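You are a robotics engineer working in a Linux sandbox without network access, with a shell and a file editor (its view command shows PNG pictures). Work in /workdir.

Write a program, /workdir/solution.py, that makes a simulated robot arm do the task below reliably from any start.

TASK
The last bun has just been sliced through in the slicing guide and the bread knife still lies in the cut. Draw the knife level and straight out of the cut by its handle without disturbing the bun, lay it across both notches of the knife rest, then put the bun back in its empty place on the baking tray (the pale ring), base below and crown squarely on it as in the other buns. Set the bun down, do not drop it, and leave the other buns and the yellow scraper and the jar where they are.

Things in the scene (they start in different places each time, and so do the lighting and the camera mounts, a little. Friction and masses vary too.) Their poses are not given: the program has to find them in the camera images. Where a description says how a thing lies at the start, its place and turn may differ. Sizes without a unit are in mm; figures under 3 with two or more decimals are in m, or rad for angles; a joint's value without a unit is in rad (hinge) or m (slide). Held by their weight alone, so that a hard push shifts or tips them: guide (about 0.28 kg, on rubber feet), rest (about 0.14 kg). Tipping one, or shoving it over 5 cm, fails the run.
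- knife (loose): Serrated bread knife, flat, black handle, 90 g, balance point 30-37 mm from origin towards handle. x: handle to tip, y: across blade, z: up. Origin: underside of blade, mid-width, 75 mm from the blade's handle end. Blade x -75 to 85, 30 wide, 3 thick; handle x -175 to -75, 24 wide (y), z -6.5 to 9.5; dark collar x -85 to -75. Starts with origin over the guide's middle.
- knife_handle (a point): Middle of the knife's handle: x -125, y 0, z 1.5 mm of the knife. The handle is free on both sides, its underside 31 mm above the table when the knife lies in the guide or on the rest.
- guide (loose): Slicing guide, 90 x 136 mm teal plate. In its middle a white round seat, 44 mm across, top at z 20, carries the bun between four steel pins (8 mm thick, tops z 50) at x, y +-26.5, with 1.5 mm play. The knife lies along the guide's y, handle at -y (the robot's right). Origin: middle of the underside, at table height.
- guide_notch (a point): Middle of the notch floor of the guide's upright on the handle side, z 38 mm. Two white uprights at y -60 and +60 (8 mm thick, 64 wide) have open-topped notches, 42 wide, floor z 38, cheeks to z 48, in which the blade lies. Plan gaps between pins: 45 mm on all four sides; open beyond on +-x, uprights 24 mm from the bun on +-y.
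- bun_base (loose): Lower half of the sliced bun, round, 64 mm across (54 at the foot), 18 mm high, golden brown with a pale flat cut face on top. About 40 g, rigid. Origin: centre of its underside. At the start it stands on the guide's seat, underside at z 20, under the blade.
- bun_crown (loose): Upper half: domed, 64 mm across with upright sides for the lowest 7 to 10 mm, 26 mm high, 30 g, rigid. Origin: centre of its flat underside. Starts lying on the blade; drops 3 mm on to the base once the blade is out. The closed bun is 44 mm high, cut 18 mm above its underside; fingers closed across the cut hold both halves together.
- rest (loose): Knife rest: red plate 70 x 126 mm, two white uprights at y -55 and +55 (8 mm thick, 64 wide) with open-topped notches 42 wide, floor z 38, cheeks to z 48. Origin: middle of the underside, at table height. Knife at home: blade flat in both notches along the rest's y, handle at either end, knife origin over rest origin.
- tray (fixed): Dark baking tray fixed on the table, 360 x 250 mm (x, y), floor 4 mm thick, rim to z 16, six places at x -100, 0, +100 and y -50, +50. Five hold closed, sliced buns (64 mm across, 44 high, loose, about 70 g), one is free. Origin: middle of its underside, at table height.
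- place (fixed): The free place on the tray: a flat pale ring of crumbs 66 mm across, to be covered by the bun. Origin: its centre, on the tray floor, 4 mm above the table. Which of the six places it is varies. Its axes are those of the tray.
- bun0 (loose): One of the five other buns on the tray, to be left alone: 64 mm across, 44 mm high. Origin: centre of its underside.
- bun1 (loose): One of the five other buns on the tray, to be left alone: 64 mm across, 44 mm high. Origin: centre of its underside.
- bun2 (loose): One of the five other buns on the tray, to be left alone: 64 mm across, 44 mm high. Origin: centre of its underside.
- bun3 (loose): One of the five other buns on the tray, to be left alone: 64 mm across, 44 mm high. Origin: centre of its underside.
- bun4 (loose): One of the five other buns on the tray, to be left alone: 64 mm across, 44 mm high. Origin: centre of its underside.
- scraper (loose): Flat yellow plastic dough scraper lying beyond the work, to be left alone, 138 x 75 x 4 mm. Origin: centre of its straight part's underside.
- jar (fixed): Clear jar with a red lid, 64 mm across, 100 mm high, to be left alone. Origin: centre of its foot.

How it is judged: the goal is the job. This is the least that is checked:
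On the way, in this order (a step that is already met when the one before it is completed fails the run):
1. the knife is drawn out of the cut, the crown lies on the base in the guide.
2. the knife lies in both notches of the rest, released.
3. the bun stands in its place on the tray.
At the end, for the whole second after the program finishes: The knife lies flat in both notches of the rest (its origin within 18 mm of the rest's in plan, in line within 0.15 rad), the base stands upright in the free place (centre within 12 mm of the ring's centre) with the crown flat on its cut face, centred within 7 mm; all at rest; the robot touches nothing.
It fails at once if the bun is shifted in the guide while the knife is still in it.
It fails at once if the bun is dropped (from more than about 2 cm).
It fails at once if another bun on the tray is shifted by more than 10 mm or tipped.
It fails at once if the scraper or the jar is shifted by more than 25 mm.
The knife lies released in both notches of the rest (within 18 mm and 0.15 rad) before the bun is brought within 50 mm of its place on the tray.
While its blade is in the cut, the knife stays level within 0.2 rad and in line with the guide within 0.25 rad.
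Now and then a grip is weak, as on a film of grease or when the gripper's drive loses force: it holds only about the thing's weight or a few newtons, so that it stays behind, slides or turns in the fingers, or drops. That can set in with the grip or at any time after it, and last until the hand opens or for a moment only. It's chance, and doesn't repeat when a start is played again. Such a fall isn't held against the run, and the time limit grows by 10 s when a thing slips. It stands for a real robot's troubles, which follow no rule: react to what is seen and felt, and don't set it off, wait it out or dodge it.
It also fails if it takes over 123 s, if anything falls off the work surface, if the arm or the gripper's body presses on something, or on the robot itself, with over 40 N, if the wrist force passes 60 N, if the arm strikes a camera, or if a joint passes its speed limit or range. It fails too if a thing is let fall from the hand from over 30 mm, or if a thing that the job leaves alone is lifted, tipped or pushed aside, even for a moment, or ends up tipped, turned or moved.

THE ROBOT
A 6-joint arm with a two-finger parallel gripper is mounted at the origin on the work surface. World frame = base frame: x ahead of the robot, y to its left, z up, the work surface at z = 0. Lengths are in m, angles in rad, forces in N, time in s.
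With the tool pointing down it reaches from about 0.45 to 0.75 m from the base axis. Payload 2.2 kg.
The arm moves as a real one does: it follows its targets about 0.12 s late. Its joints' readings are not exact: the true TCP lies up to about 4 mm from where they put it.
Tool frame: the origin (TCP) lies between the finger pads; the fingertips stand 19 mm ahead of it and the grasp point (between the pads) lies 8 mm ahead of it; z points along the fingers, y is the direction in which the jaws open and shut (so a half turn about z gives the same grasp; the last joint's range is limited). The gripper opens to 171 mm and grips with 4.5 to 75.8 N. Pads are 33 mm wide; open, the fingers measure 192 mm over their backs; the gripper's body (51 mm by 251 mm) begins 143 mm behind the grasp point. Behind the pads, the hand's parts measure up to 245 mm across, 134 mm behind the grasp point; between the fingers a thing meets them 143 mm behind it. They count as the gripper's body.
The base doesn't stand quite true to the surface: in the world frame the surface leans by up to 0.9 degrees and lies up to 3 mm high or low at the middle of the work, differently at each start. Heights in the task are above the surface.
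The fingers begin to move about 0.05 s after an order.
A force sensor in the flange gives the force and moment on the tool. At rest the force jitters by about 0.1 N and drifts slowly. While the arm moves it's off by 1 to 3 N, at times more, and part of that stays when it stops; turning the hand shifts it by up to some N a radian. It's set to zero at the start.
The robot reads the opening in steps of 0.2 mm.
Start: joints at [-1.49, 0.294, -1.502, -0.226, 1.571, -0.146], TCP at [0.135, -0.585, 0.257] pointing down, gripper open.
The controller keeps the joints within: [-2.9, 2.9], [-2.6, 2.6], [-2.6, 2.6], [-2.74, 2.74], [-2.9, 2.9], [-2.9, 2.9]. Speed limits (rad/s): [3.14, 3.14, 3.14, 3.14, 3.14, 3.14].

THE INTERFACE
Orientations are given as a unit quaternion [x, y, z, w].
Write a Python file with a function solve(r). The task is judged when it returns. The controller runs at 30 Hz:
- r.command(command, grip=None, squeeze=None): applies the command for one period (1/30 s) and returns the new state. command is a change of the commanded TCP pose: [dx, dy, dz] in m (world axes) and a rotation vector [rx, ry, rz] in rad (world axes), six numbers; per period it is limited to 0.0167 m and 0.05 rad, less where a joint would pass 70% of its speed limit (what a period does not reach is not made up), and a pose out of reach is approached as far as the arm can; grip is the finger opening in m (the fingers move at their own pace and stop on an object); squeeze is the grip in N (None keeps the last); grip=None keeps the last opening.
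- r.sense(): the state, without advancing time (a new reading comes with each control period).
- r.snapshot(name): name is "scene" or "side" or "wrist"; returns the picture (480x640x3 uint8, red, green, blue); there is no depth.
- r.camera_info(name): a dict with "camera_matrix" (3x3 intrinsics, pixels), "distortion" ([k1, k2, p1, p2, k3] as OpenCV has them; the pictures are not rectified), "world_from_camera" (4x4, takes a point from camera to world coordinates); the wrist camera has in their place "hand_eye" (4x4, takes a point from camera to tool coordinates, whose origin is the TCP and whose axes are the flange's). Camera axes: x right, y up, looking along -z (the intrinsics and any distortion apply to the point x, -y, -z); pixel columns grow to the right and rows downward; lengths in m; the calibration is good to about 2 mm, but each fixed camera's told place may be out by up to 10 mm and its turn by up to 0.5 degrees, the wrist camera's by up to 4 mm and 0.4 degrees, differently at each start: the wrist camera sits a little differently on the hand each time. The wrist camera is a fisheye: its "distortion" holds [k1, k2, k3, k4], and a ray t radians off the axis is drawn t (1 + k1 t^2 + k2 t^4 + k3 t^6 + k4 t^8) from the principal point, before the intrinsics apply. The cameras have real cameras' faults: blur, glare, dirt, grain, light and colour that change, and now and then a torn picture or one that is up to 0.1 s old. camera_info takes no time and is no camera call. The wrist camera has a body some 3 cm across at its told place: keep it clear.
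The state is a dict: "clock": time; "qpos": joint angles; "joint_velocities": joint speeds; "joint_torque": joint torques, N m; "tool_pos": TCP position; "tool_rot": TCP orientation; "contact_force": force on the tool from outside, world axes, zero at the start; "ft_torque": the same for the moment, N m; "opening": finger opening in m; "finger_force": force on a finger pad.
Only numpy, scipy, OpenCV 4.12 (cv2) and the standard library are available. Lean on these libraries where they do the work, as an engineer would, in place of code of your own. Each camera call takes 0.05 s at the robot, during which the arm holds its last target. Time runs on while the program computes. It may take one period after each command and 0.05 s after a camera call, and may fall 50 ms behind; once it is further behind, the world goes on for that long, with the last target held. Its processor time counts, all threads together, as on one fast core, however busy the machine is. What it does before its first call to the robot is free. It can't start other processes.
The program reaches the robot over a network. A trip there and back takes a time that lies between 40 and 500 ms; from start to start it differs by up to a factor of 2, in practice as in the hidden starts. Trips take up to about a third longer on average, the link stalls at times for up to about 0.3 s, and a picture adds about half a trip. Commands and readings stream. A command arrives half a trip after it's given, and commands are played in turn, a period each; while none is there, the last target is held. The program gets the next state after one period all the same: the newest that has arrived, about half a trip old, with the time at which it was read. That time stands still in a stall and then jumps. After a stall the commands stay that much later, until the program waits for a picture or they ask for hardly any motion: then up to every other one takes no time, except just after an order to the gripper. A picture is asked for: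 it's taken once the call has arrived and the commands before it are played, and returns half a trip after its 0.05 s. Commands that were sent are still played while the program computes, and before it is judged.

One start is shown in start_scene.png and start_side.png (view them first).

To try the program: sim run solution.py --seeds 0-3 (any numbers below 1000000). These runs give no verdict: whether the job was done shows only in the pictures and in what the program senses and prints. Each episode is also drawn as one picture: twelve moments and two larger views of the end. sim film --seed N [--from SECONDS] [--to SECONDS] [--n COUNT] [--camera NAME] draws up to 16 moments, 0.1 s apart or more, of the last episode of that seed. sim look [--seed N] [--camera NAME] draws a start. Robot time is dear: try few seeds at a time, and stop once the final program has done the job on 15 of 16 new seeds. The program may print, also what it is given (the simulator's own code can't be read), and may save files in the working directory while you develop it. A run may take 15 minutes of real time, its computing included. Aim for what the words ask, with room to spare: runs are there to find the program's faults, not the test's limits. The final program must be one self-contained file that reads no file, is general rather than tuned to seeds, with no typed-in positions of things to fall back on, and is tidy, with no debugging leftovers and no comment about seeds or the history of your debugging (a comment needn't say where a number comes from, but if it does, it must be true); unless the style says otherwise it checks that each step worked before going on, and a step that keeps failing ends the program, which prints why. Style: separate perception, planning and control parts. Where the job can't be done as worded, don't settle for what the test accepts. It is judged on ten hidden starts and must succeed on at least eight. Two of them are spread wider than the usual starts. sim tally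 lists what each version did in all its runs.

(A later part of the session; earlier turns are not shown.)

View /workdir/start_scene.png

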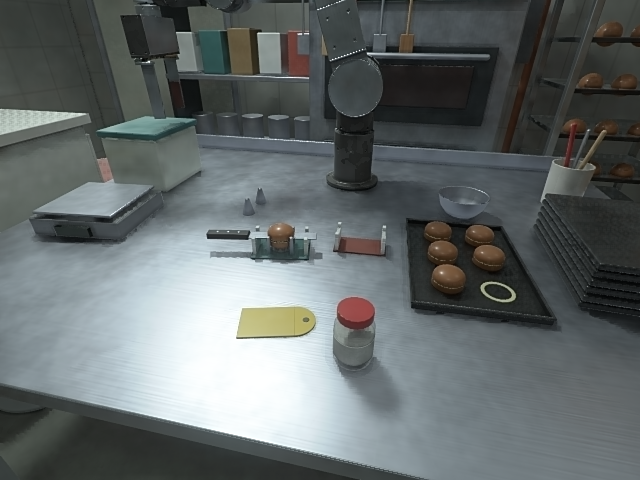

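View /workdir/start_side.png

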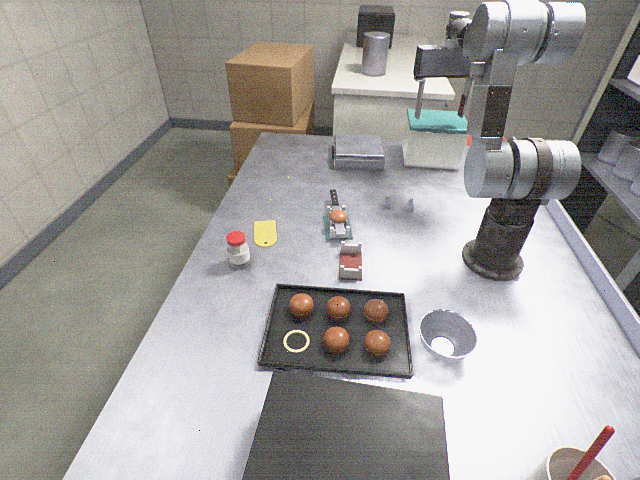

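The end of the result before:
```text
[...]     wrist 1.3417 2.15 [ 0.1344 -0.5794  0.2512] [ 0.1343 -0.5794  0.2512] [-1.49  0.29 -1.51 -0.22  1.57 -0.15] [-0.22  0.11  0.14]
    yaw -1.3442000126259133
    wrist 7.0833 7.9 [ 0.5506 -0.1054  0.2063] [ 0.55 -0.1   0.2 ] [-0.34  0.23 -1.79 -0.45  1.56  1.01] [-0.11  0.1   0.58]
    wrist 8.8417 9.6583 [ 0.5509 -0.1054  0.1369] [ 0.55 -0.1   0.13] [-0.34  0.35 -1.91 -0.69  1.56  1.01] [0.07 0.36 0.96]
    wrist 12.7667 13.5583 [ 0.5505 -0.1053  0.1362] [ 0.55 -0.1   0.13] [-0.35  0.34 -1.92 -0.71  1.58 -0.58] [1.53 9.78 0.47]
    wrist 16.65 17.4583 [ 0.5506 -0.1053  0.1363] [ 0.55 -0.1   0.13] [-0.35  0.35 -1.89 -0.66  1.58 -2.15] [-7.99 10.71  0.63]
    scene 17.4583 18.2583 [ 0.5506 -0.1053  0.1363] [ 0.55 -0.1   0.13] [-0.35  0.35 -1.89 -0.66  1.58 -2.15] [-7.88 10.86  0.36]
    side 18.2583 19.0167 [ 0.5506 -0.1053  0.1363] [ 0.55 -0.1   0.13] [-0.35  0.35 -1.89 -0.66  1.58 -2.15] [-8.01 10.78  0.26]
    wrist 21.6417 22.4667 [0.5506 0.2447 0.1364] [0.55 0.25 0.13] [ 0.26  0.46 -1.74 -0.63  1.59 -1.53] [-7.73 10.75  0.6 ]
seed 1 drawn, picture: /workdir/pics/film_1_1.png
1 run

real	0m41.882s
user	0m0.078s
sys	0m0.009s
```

```bash
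cd /workdir; python3 -c "
import cv2,numpy as np,pickle
from scipy.spatial.transform import Rotation as R
np.set_printoptions(precision=4,suppress=True,linewidth=200)
info,log,shots=pickle.load(open('dev/data/s0.pkl','rb'))
ims=[s[1][...,::-1] for s in shots]
cv2.imwrite('m.png',np.vstack([np.hstack(ims[3:6]),np.hstack([ims[6],ims[7],ims[9]])]))
for s in log[:200:6]: print(round(s['clock'],3),s['tool_pos'],R.from_quat(s['tool_rot']).as_matrix()[:,2],s['contact_force'],s['opening'])
for s in shots: print(R.from_quat(s[2]['tool_rot']).as_matrix()[:,2],s[2]['opening'],s[2]['ft_torque'])
"
```

View /workdir/m.png

View /workdir/pics/film_1_1.png

```text
2.183 [ 0.1344 -0.5794  0.2512] [-0.0013  0.0155 -0.9999] [-0.2146  0.3339 -0.1131] 0.17134200000000002
2.383 [ 0.1344 -0.5794  0.2512] [-0.0012  0.0155 -0.9999] [ 0.1149 -0.0178 -0.0092] 0.17134200000000002
2.583 [ 0.1344 -0.5794  0.2512] [-0.0012  0.0155 -0.9999] [-0.3281  0.2377  0.3514] 0.17134200000000002
2.783 [ 0.1344 -0.5793  0.2513] [-0.0013  0.0155 -0.9999] [-0.3309  0.3571  0.2199] 0.17134200000000002
2.983 [ 0.1433 -0.5766  0.2558] [-0.0007  0.0054 -1.    ] [-1.3387 -0.1093  0.0127] 0.17134200000000002
3.192 [ 0.1679 -0.5616  0.2592] [-0.0002  0.0001 -1.    ] [-0.0517 -0.3897 -0.9127] 0.17134200000000002
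3.375 [ 0.1976 -0.5421  0.262 ] [ 0.0009 -0.003  -1.    ] [ 0.4394  0.8137 -0.2421] 0.17134200000000002
3.567 [ 0.2319 -0.5188  0.2644] [ 0.0009 -0.005  -1.    ] [-0.9401 -0.1032 -1.1483] 0.17134200000000002
3.783 [ 0.277  -0.4889  0.2683] [ 0.0021 -0.0098 -0.9999] [0.5072 1.1869 0.4231] 0.17134200000000002
3.983 [ 0.3177 -0.461   0.2709] [ 0.0024 -0.0117 -0.9999] [-0.6814  1.0476  0.1622] 0.17134200000000002
4.183 [ 0.354  -0.4361  0.2739] [ 0.0031 -0.0142 -0.9999] [0.4766 0.0881 0.5068] 0.17134200000000002
4.383 [ 0.3821 -0.4169  0.2756] [ 0.0029 -0.0151 -0.9999] [0.3924 1.7003 0.2453] 0.17134200000000002
4.592 [ 0.3982 -0.4066  0.2761] [ 0.0017 -0.0153 -0.9999] [0.4781 0.8035 0.1671] 0.17134200000000002
4.792 [ 0.4001 -0.4055  0.2762] [ 0.0009 -0.0156 -0.9999] [-0.4137  0.6469  0.6264] 0.17134200000000002
4.992 [ 0.4003 -0.4055  0.2763] [ 0.0012 -0.0158 -0.9999] [-0.3193  0.1588  0.6291] 0.17134200000000002
5.183 [ 0.4004 -0.4054  0.2763] [ 0.001  -0.0157 -0.9999] [-0.4692  0.5496  1.1825] 0.17134200000000002
5.367 [ 0.4039 -0.3984  0.274 ] [ 0.0001 -0.0145 -0.9999] [-0.3523 -0.2931  0.6876] 0.17134200000000002
5.583 [ 0.416  -0.3747  0.2693] [ 0.0016 -0.0154 -0.9999] [-0.2311 -0.121   0.4069] 0.17134200000000002
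5.783 [ 0.4324 -0.3419  0.2618] [ 0.0016 -0.0156 -0.9999] [ 0.3358 -0.1463 -0.4747] 0.17134200000000002
5.983 [ 0.4522 -0.3021  0.2527] [ 0.002  -0.0157 -0.9999] [-2.1151 -0.966  -0.182 ] 0.17134200000000002
6.192 [ 0.4748 -0.2567  0.2426] [ 0.0024 -0.0159 -0.9999] [-0.2499  1.6648 -0.4013] 0.17134200000000002
6.358 [ 0.4932 -0.2202  0.2347] [ 0.0037 -0.0165 -0.9999] [ 0.1063  1.1643 -0.2316] 0.17134200000000002
6.583 [ 0.5161 -0.174   0.2237] [ 0.0035 -0.0159 -0.9999] [-0.1505  0.4914  1.0477] 0.17134200000000002
6.775 [ 0.5317 -0.1406  0.2148] [ 0.0011 -0.0146 -0.9999] [ 0.088   1.3041 -0.1364] 0.17134200000000002
6.967 [ 0.5439 -0.1173  0.2093] [ 0.0012 -0.015  -0.9999] [0.6125 1.3251 0.9732] 0.17134200000000002
8.008 [ 0.5506 -0.1054  0.2063] [ 0.0013 -0.0158 -0.9999] [-0.0824  0.1113  0.6903] 0.17134200000000002
8.217 [ 0.5506 -0.1054  0.2063] [ 0.0013 -0.0158 -0.9999] [-0.0042  0.2726  0.4701] 0.17134200000000002
8.417 [ 0.5506 -0.1053  0.2063] [ 0.0013 -0.0157 -0.9999] [-0.0457 -0.1778  0.9719] 0.17134200000000002
8.617 [ 0.5541 -0.1064  0.2032] [ 0.0127 -0.0196 -0.9997] [0.3261 1.2319 3.4684] 0.158688
8.817 [ 0.5511 -0.1054  0.1571] [ 0.0019 -0.0158 -0.9999] [ 0.3518 -0.6292 -0.4914] 0.133551
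9.833 [ 0.5509 -0.1053  0.1368] [ 0.0024 -0.0159 -0.9999] [0.5308 0.6613 0.7638] 0.080028
10.042 [ 0.5508 -0.1053  0.1366] [ 0.002  -0.0158 -0.9999] [0.6224 0.1121 0.6647] 0.080028
10.242 [ 0.5506 -0.1052  0.1364] [ 0.0015 -0.0156 -0.9999] [0.7001 0.4672 0.8901] 0.08088300000000001
10.442 [ 0.5505 -0.1052  0.1362] [ 0.0012 -0.0155 -0.9999] [1.0073 0.5617 1.4354] 0.10311300000000001
[-0.0012  0.0155 -0.9999] 0.17134200000000002 [-0.0011  0.0014 -0.0068]
[-0.0012  0.0155 -0.9999] 0.17134200000000002 [-0.0105 -0.0036 -0.0046]
[-0.0013  0.0155 -0.9999] 0.17134200000000002 [ 0.0012 -0.0104  0.0005]
[ 0.0013 -0.0158 -0.9999] 0.17134200000000002 [ 0.0483 -0.0061 -0.0119]
[ 0.0026 -0.016  -0.9999] 0.080028 [ 0.0312 -0.0026  0.0088]
[ 0.0154  0.0013 -0.9999] 0.16997400000000001 [0.0694 0.014  0.1672]
[-0.0013  0.0156 -0.9999] 0.049932000000000004 [0.0526 0.0215 0.1491]
[-0.0013  0.0155 -0.9999] 0.049932000000000004 [0.0523 0.0261 0.1451]
[-0.0013  0.0155 -0.9999] 0.049932000000000004 [0.0578 0.0224 0.1477]
[-0.0011  0.0156 -0.9999] 0.023940000000000003 [0.0522 0.0223 0.1357]
```

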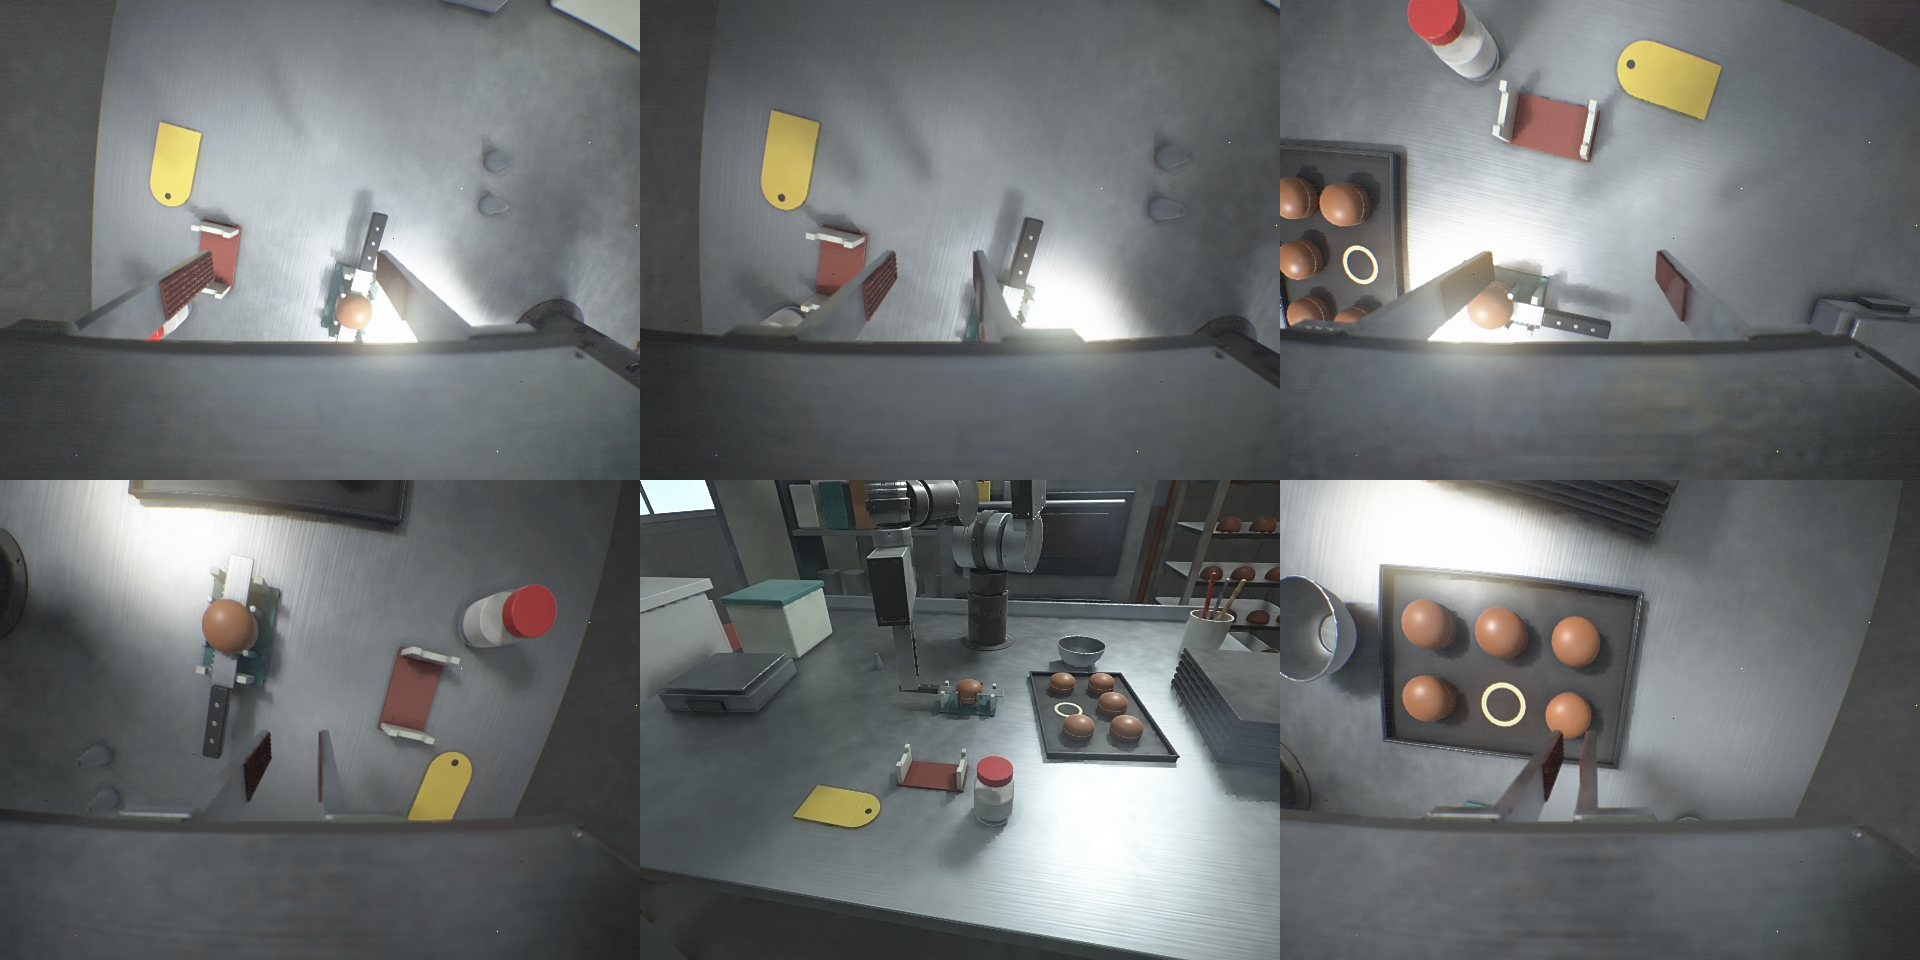

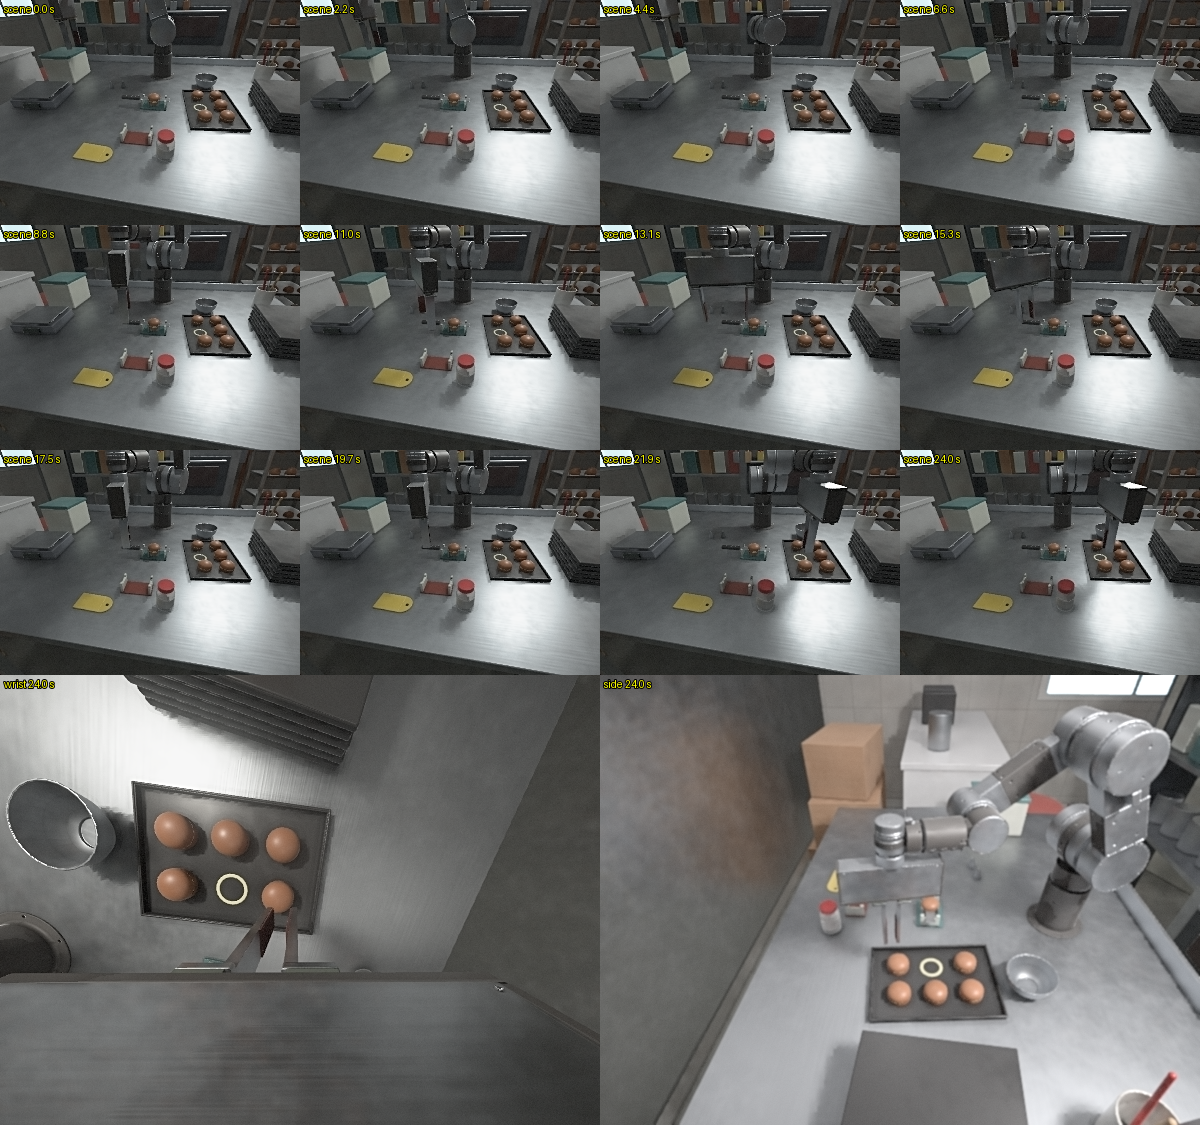

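```bash
cd /workdir; cat > dev/survey.py <<'E'
import numpy as np, pickle, time, os
from scipy.spatial.transform import Rotation as R
def solve(r):
    s=r.sense()
    info={n:r.camera_info(n) for n in ('scene','side','wrist')}
    log=[]; shots=[]
    def down(yaw): return R.from_euler('z',yaw)*R.from_matrix(np.diag([1,-1,-1.]))
    P=np.array([0.135,-0.585,0.257]); Q=down(-1.344)
    def go(p,q,grip=None):
        nonlocal P,Q
        d=np.array(p)-P; w=(q*Q.inv()).as_rotvec()
        n=int(max(np.linalg.norm(d)/0.4,np.linalg.norm(w)/1.35,0.4)*30*1.5)
        u=np.linspace(0,1,n+1); u=np.diff(u*u*(3-2*u))
        for k in u: log.append(r.command(np.r_[d*k,w*k],grip=grip))
        P=np.array(p);Q=q
        for k in range(9): log.append(r.command(np.zeros(6)))
    def snap(n):
        im=r.snapshot(n); s=r.sense(); shots.append((n,im,s))
    snap('scene');snap('side')
    go([0.52,-0.2,0.25],down(0.0));snap('wrist')
    go([0.55,-0.15,0.2],down(np.pi/2));snap('wrist')
    go([0.55,-0.22,0.13],down(np.pi/2),0.1);snap('wrist')
    go([0.55,0.15,0.14],down(np.pi/2),0.06);snap('wrist')
    k=len(os.listdir('/workdir/dev/data'))
    print(k,shots[0][2]['clock'],shots[0][2]['tool_pos'],shots[-1][2]['tool_pos'])
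    pickle.dump((info,log,shots),open(f'/workdir/dev/data/s{k}.pkl','wb'))
E
time sim run dev/survey.py --seeds 0; for s in 3 5 6 7 8; do sim run dev/survey.py --seeds $s | grep -v peaks; done
python3 -c "
import cv2,numpy as np,pickle
info,log,shots=pickle.load(open('dev/data/s0.pkl','rb'))
ims=[s[1][...,::-1] for s in shots]
z=lambda im,x,y,w,h,k:cv2.resize(im[y:y+h,x:x+w],None,fx=k,fy=k,interpolation=cv2.INTER_CUBIC)
cv2.imwrite('m.png',np.hstack([z(ims[6],170,60,180,280,4),z(ims[6],300,100,200,280,4)]))
rows=[]
for k in range(1,7):
  info,log,shots=pickle.load(open(f'dev/data/s{k}.pkl','rb'))
  rows.append(np.hstack([s[1][:350,:,::-1] for s in shots[3:]]))
cv2.imwrite('m2.png',np.vstack(rows))
"
```

View /workdir/m.png

View /workdir/m2.png

```text
seed 0: ran (12.41 s)
  peaks (forces smoothed over 0.04 s; joint_speed as a share of its limit): {'wrist_N': 3.22, 'joint_speed': 0.4}
  printed:
    1 0.4833 [ 0.13445967 -0.57931804  0.25120532] [0.54987764 0.15012266 0.14052783]
seed 0 drawn, picture: /workdir/pics/film_2_0.png
1 run
seed 3: ran (11.84 s)
  printed:
    2 0.4167 [ 0.13455965 -0.57869248  0.2465787 ] [0.54988673 0.15009087 0.14053705]
seed 3 drawn, picture: /workdir/pics/film_3_3.png
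1 run
seed 5: ran (11.62 s)
  printed:
    3 0.3833 [ 0.13449285 -0.57927222  0.25117251] [0.54988453 0.15012435 0.14055079]
seed 5 drawn, picture: /workdir/pics/film_4_5.png
1 run
seed 6: ran (12.57 s)
  printed:
    4 0.4833 [ 0.13434226 -0.57882338  0.24672976] [0.54988721 0.15014688 0.14050185]
seed 6 drawn, picture: /workdir/pics/film_5_6.png
1 run
seed 7: ran (12.22 s)
  printed:
    5 0.45 [ 0.13451373 -0.57875292  0.24667251] [0.54989424 0.15012385 0.1405177 ]
seed 7 drawn, picture: /workdir/pics/film_6_7.png
1 run
seed 8: ran (11.21 s)
  printed:
    6 0.3417 [ 0.13440101 -0.57931615  0.25120061] [0.54988464 0.15010653 0.14054465]
seed 8 drawn, picture: /workdir/pics/film_7_8.png
1 run

real	0m38.513s
user	0m0.050s
sys	0m0.021s
```

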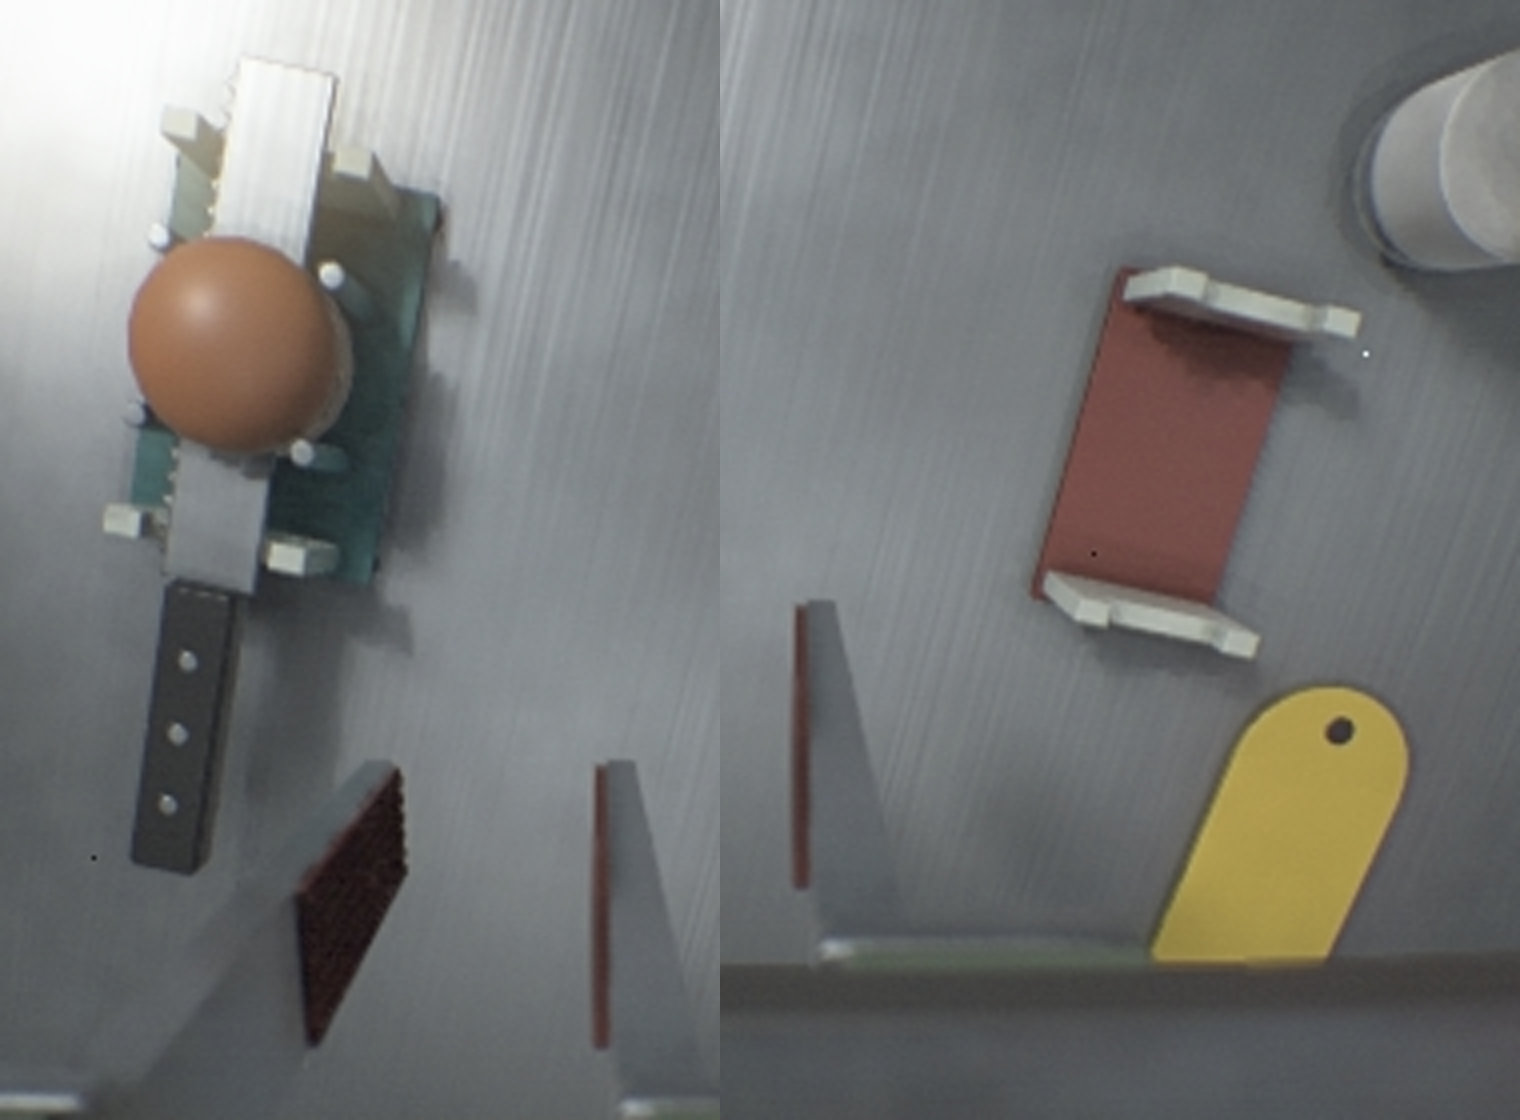

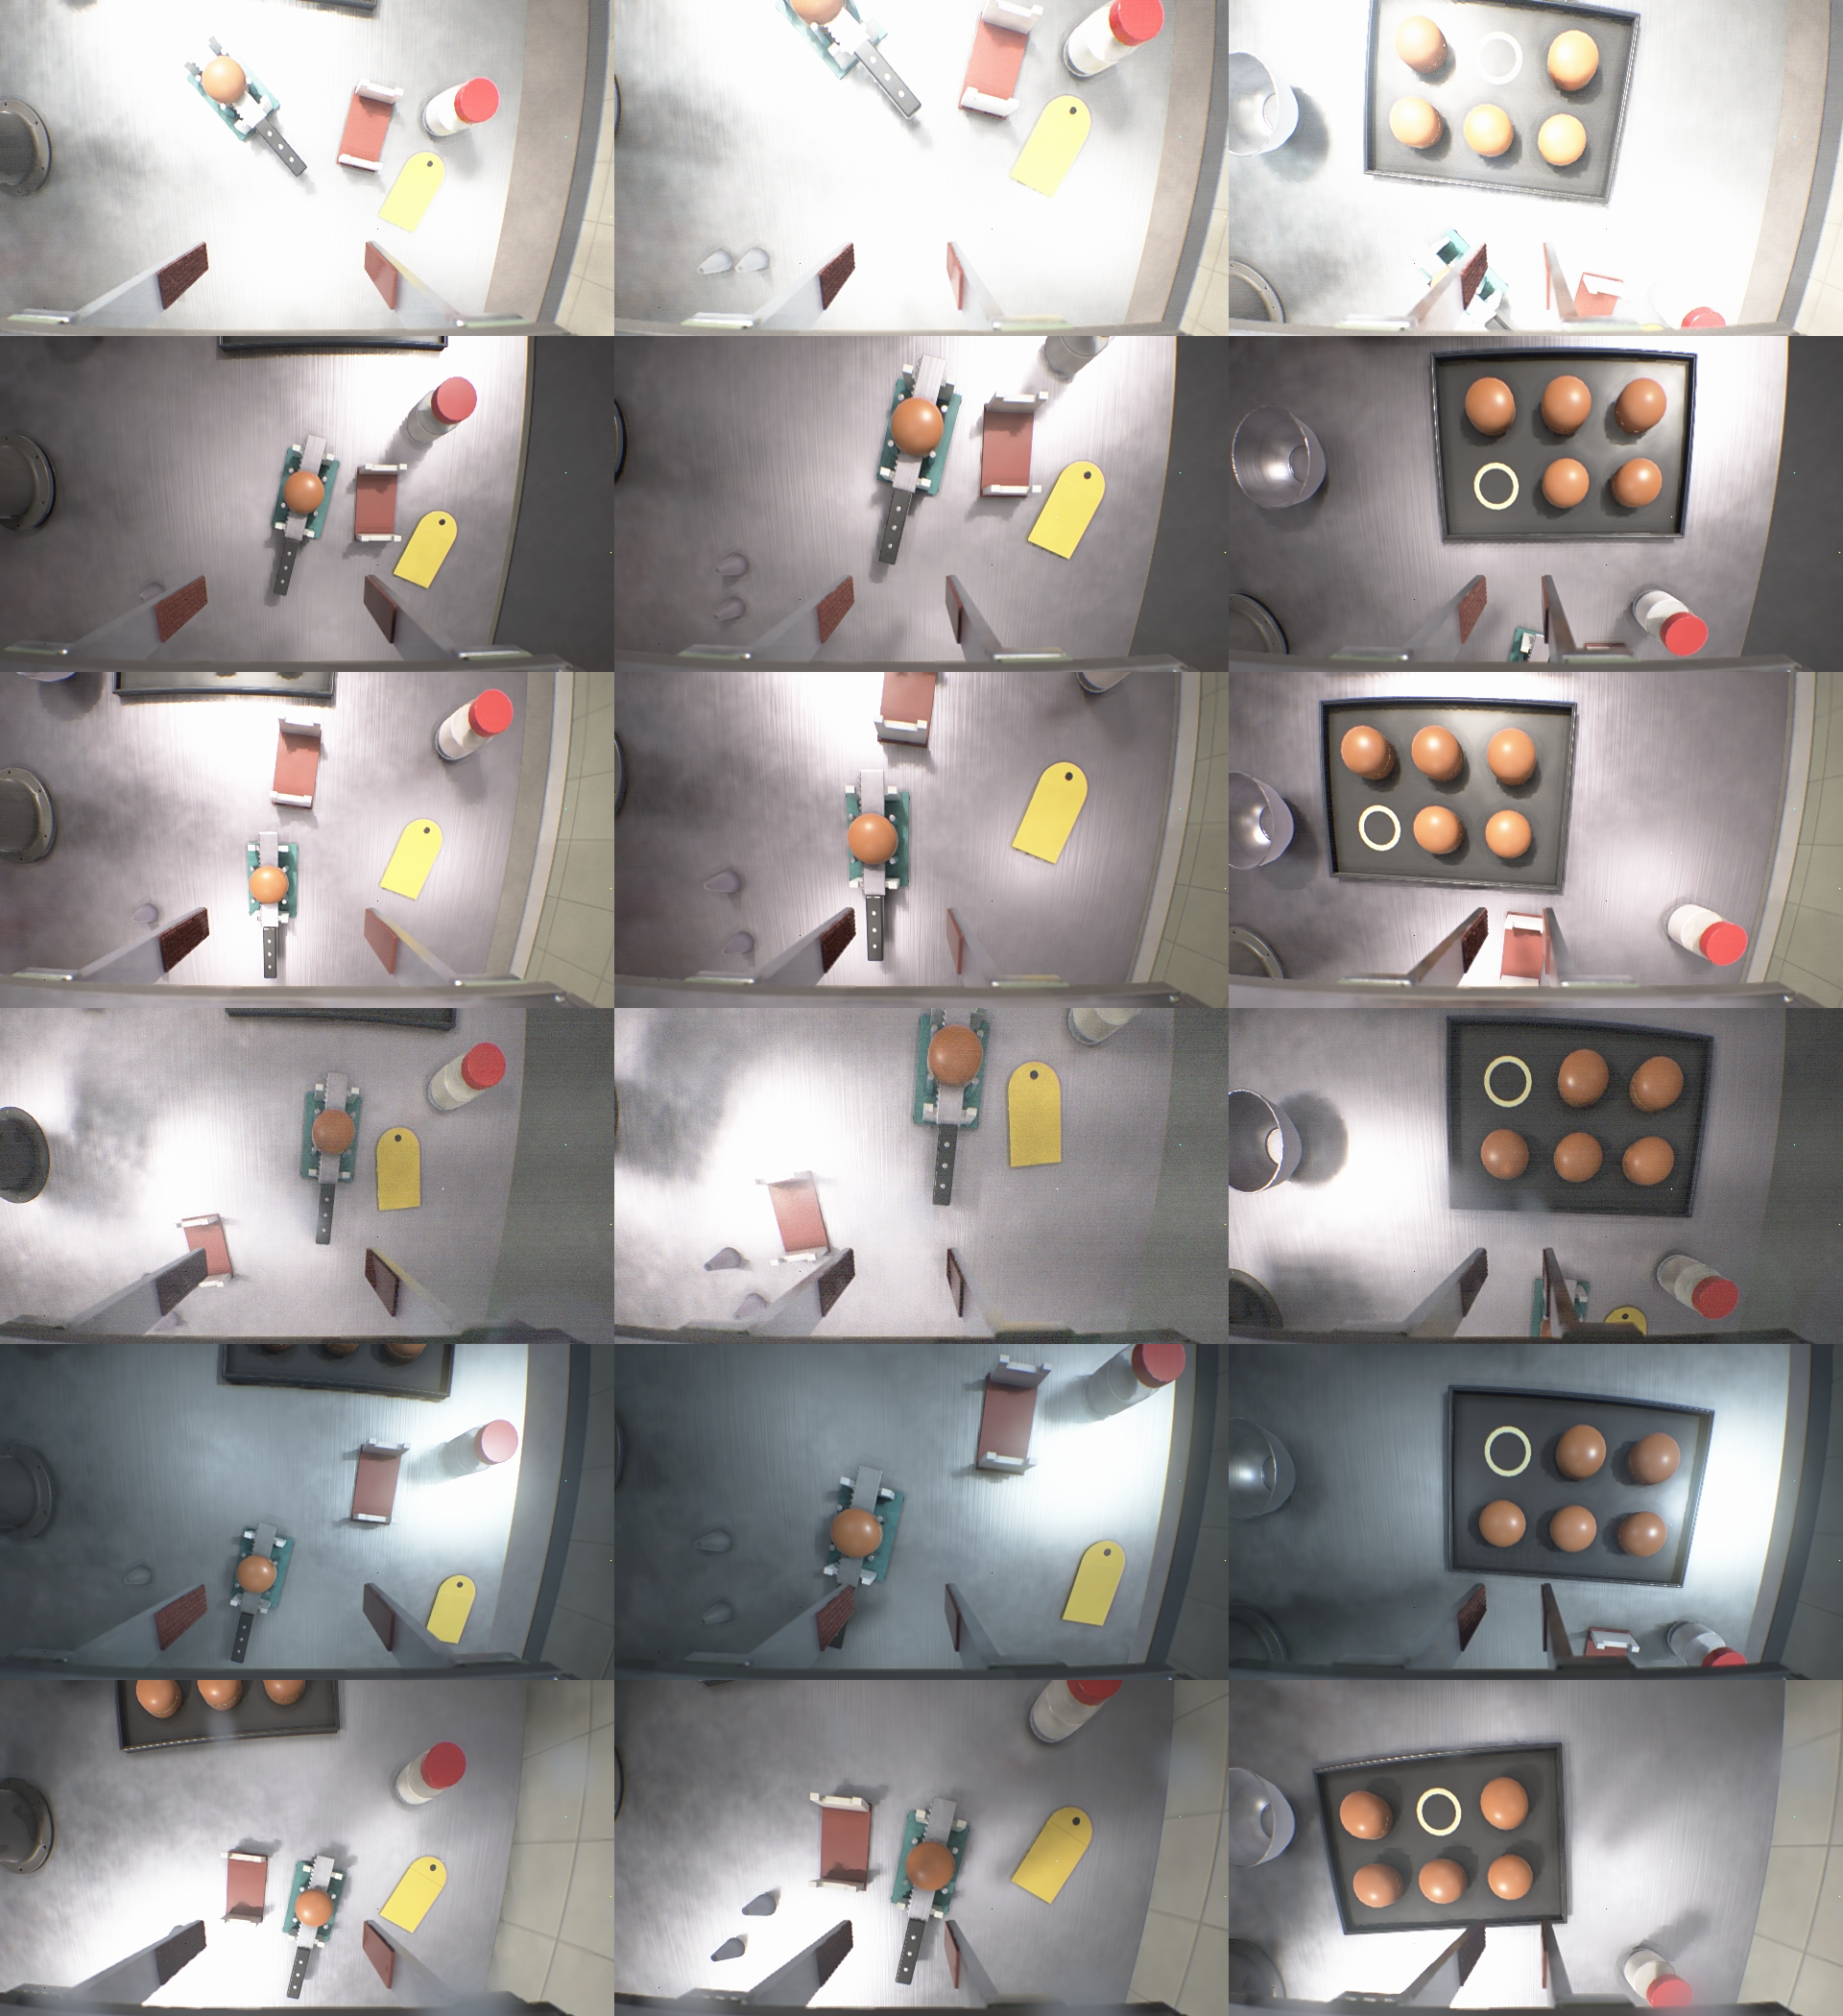

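```bash
cd /workdir; cat > dev/t1.py <<'E'
import cv2,numpy as np,pickle
from scipy.spatial.transform import Rotation as R
def proj(info,X):
    T=np.linalg.inv(info['hand_eye']@np.diag([1,-1,-1,1.]))
    Xc=X@T[:3,:3].T+T[:3,3]
    return cv2.fisheye.projectPoints(Xc[None],np.zeros(3),np.zeros(3),info['camera_matrix'],info['distortion'])[0][0]
rows=[]
for k in (0,2,3,5,6):
    info,log,shots=pickle.load(open(f'dev/data/s{k}.pkl','rb'))
    print(info['wrist']['hand_eye'][:3].round(4).tolist(),info['wrist']['camera_matrix'][:2].tolist(),info['wrist']['distortion'])
    n,im,s=shots[4]; 
    big=cv2.resize(im[...,::-1],None,fx=6,fy=6,interpolation=cv2.INTER_CUBIC)
    for sg in(-1,1):
        y=sg*s['opening']/2
        P=proj(info['wrist'],np.array([[.0165,y,.019],[-.0165,y,.019],[-.0165,y,-.04],[.0165,y,-.04]]))
        for p in P: cv2.circle(big,tuple(((p+.5)*6-.5).round().astype(int)),3,(0,255,0),-1)
    rows.append(big[235*6:345*6,150*6:420*6])
cv2.imwrite('m.png',np.vstack(rows[1:4]))
E
python3 dev/t1.py
```

View /workdir/m.png

```text
[[0.0002, 0.9743, 0.2251, 0.0794], [1.0, -0.0003, 0.0005, 0.0221], [0.0006, 0.2251, -0.9743, -0.2197]] [[237.05, 0.0, 319.5], [0.0, 237.6, 239.5]] [0.3497 0.0012 0.     0.    ]
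[[0.0002, 0.9743, 0.2251, 0.0793], [1.0, -0.0003, 0.0005, 0.0221], [0.0006, 0.2251, -0.9743, -0.2197]] [[237.05, 0.0, 319.5], [0.0, 237.6, 239.5]] [0.3497 0.0012 0.     0.    ]
[[0.0002, 0.9743, 0.2251, 0.0793], [1.0, -0.0003, 0.0005, 0.0221], [0.0006, 0.2251, -0.9743, -0.2198]] [[237.05, 0.0, 319.5], [0.0, 237.6, 239.5]] [0.3497 0.0012 0.     0.    ]
[[0.0002, 0.9743, 0.2251, 0.0794], [1.0, -0.0003, 0.0005, 0.0221], [0.0006, 0.2251, -0.9743, -0.2198]] [[237.05, 0.0, 319.5], [0.0, 237.6, 239.5]] [0.3497 0.0012 0.     0.    ]
[[0.0002, 0.9743, 0.2251, 0.0793], [1.0, -0.0003, 0.0005, 0.0221], [0.0006, 0.2251, -0.9743, -0.2198]] [[237.05, 0.0, 319.5], [0.0, 237.6, 239.5]] [0.3497 0.0012 0.     0.    ]
```

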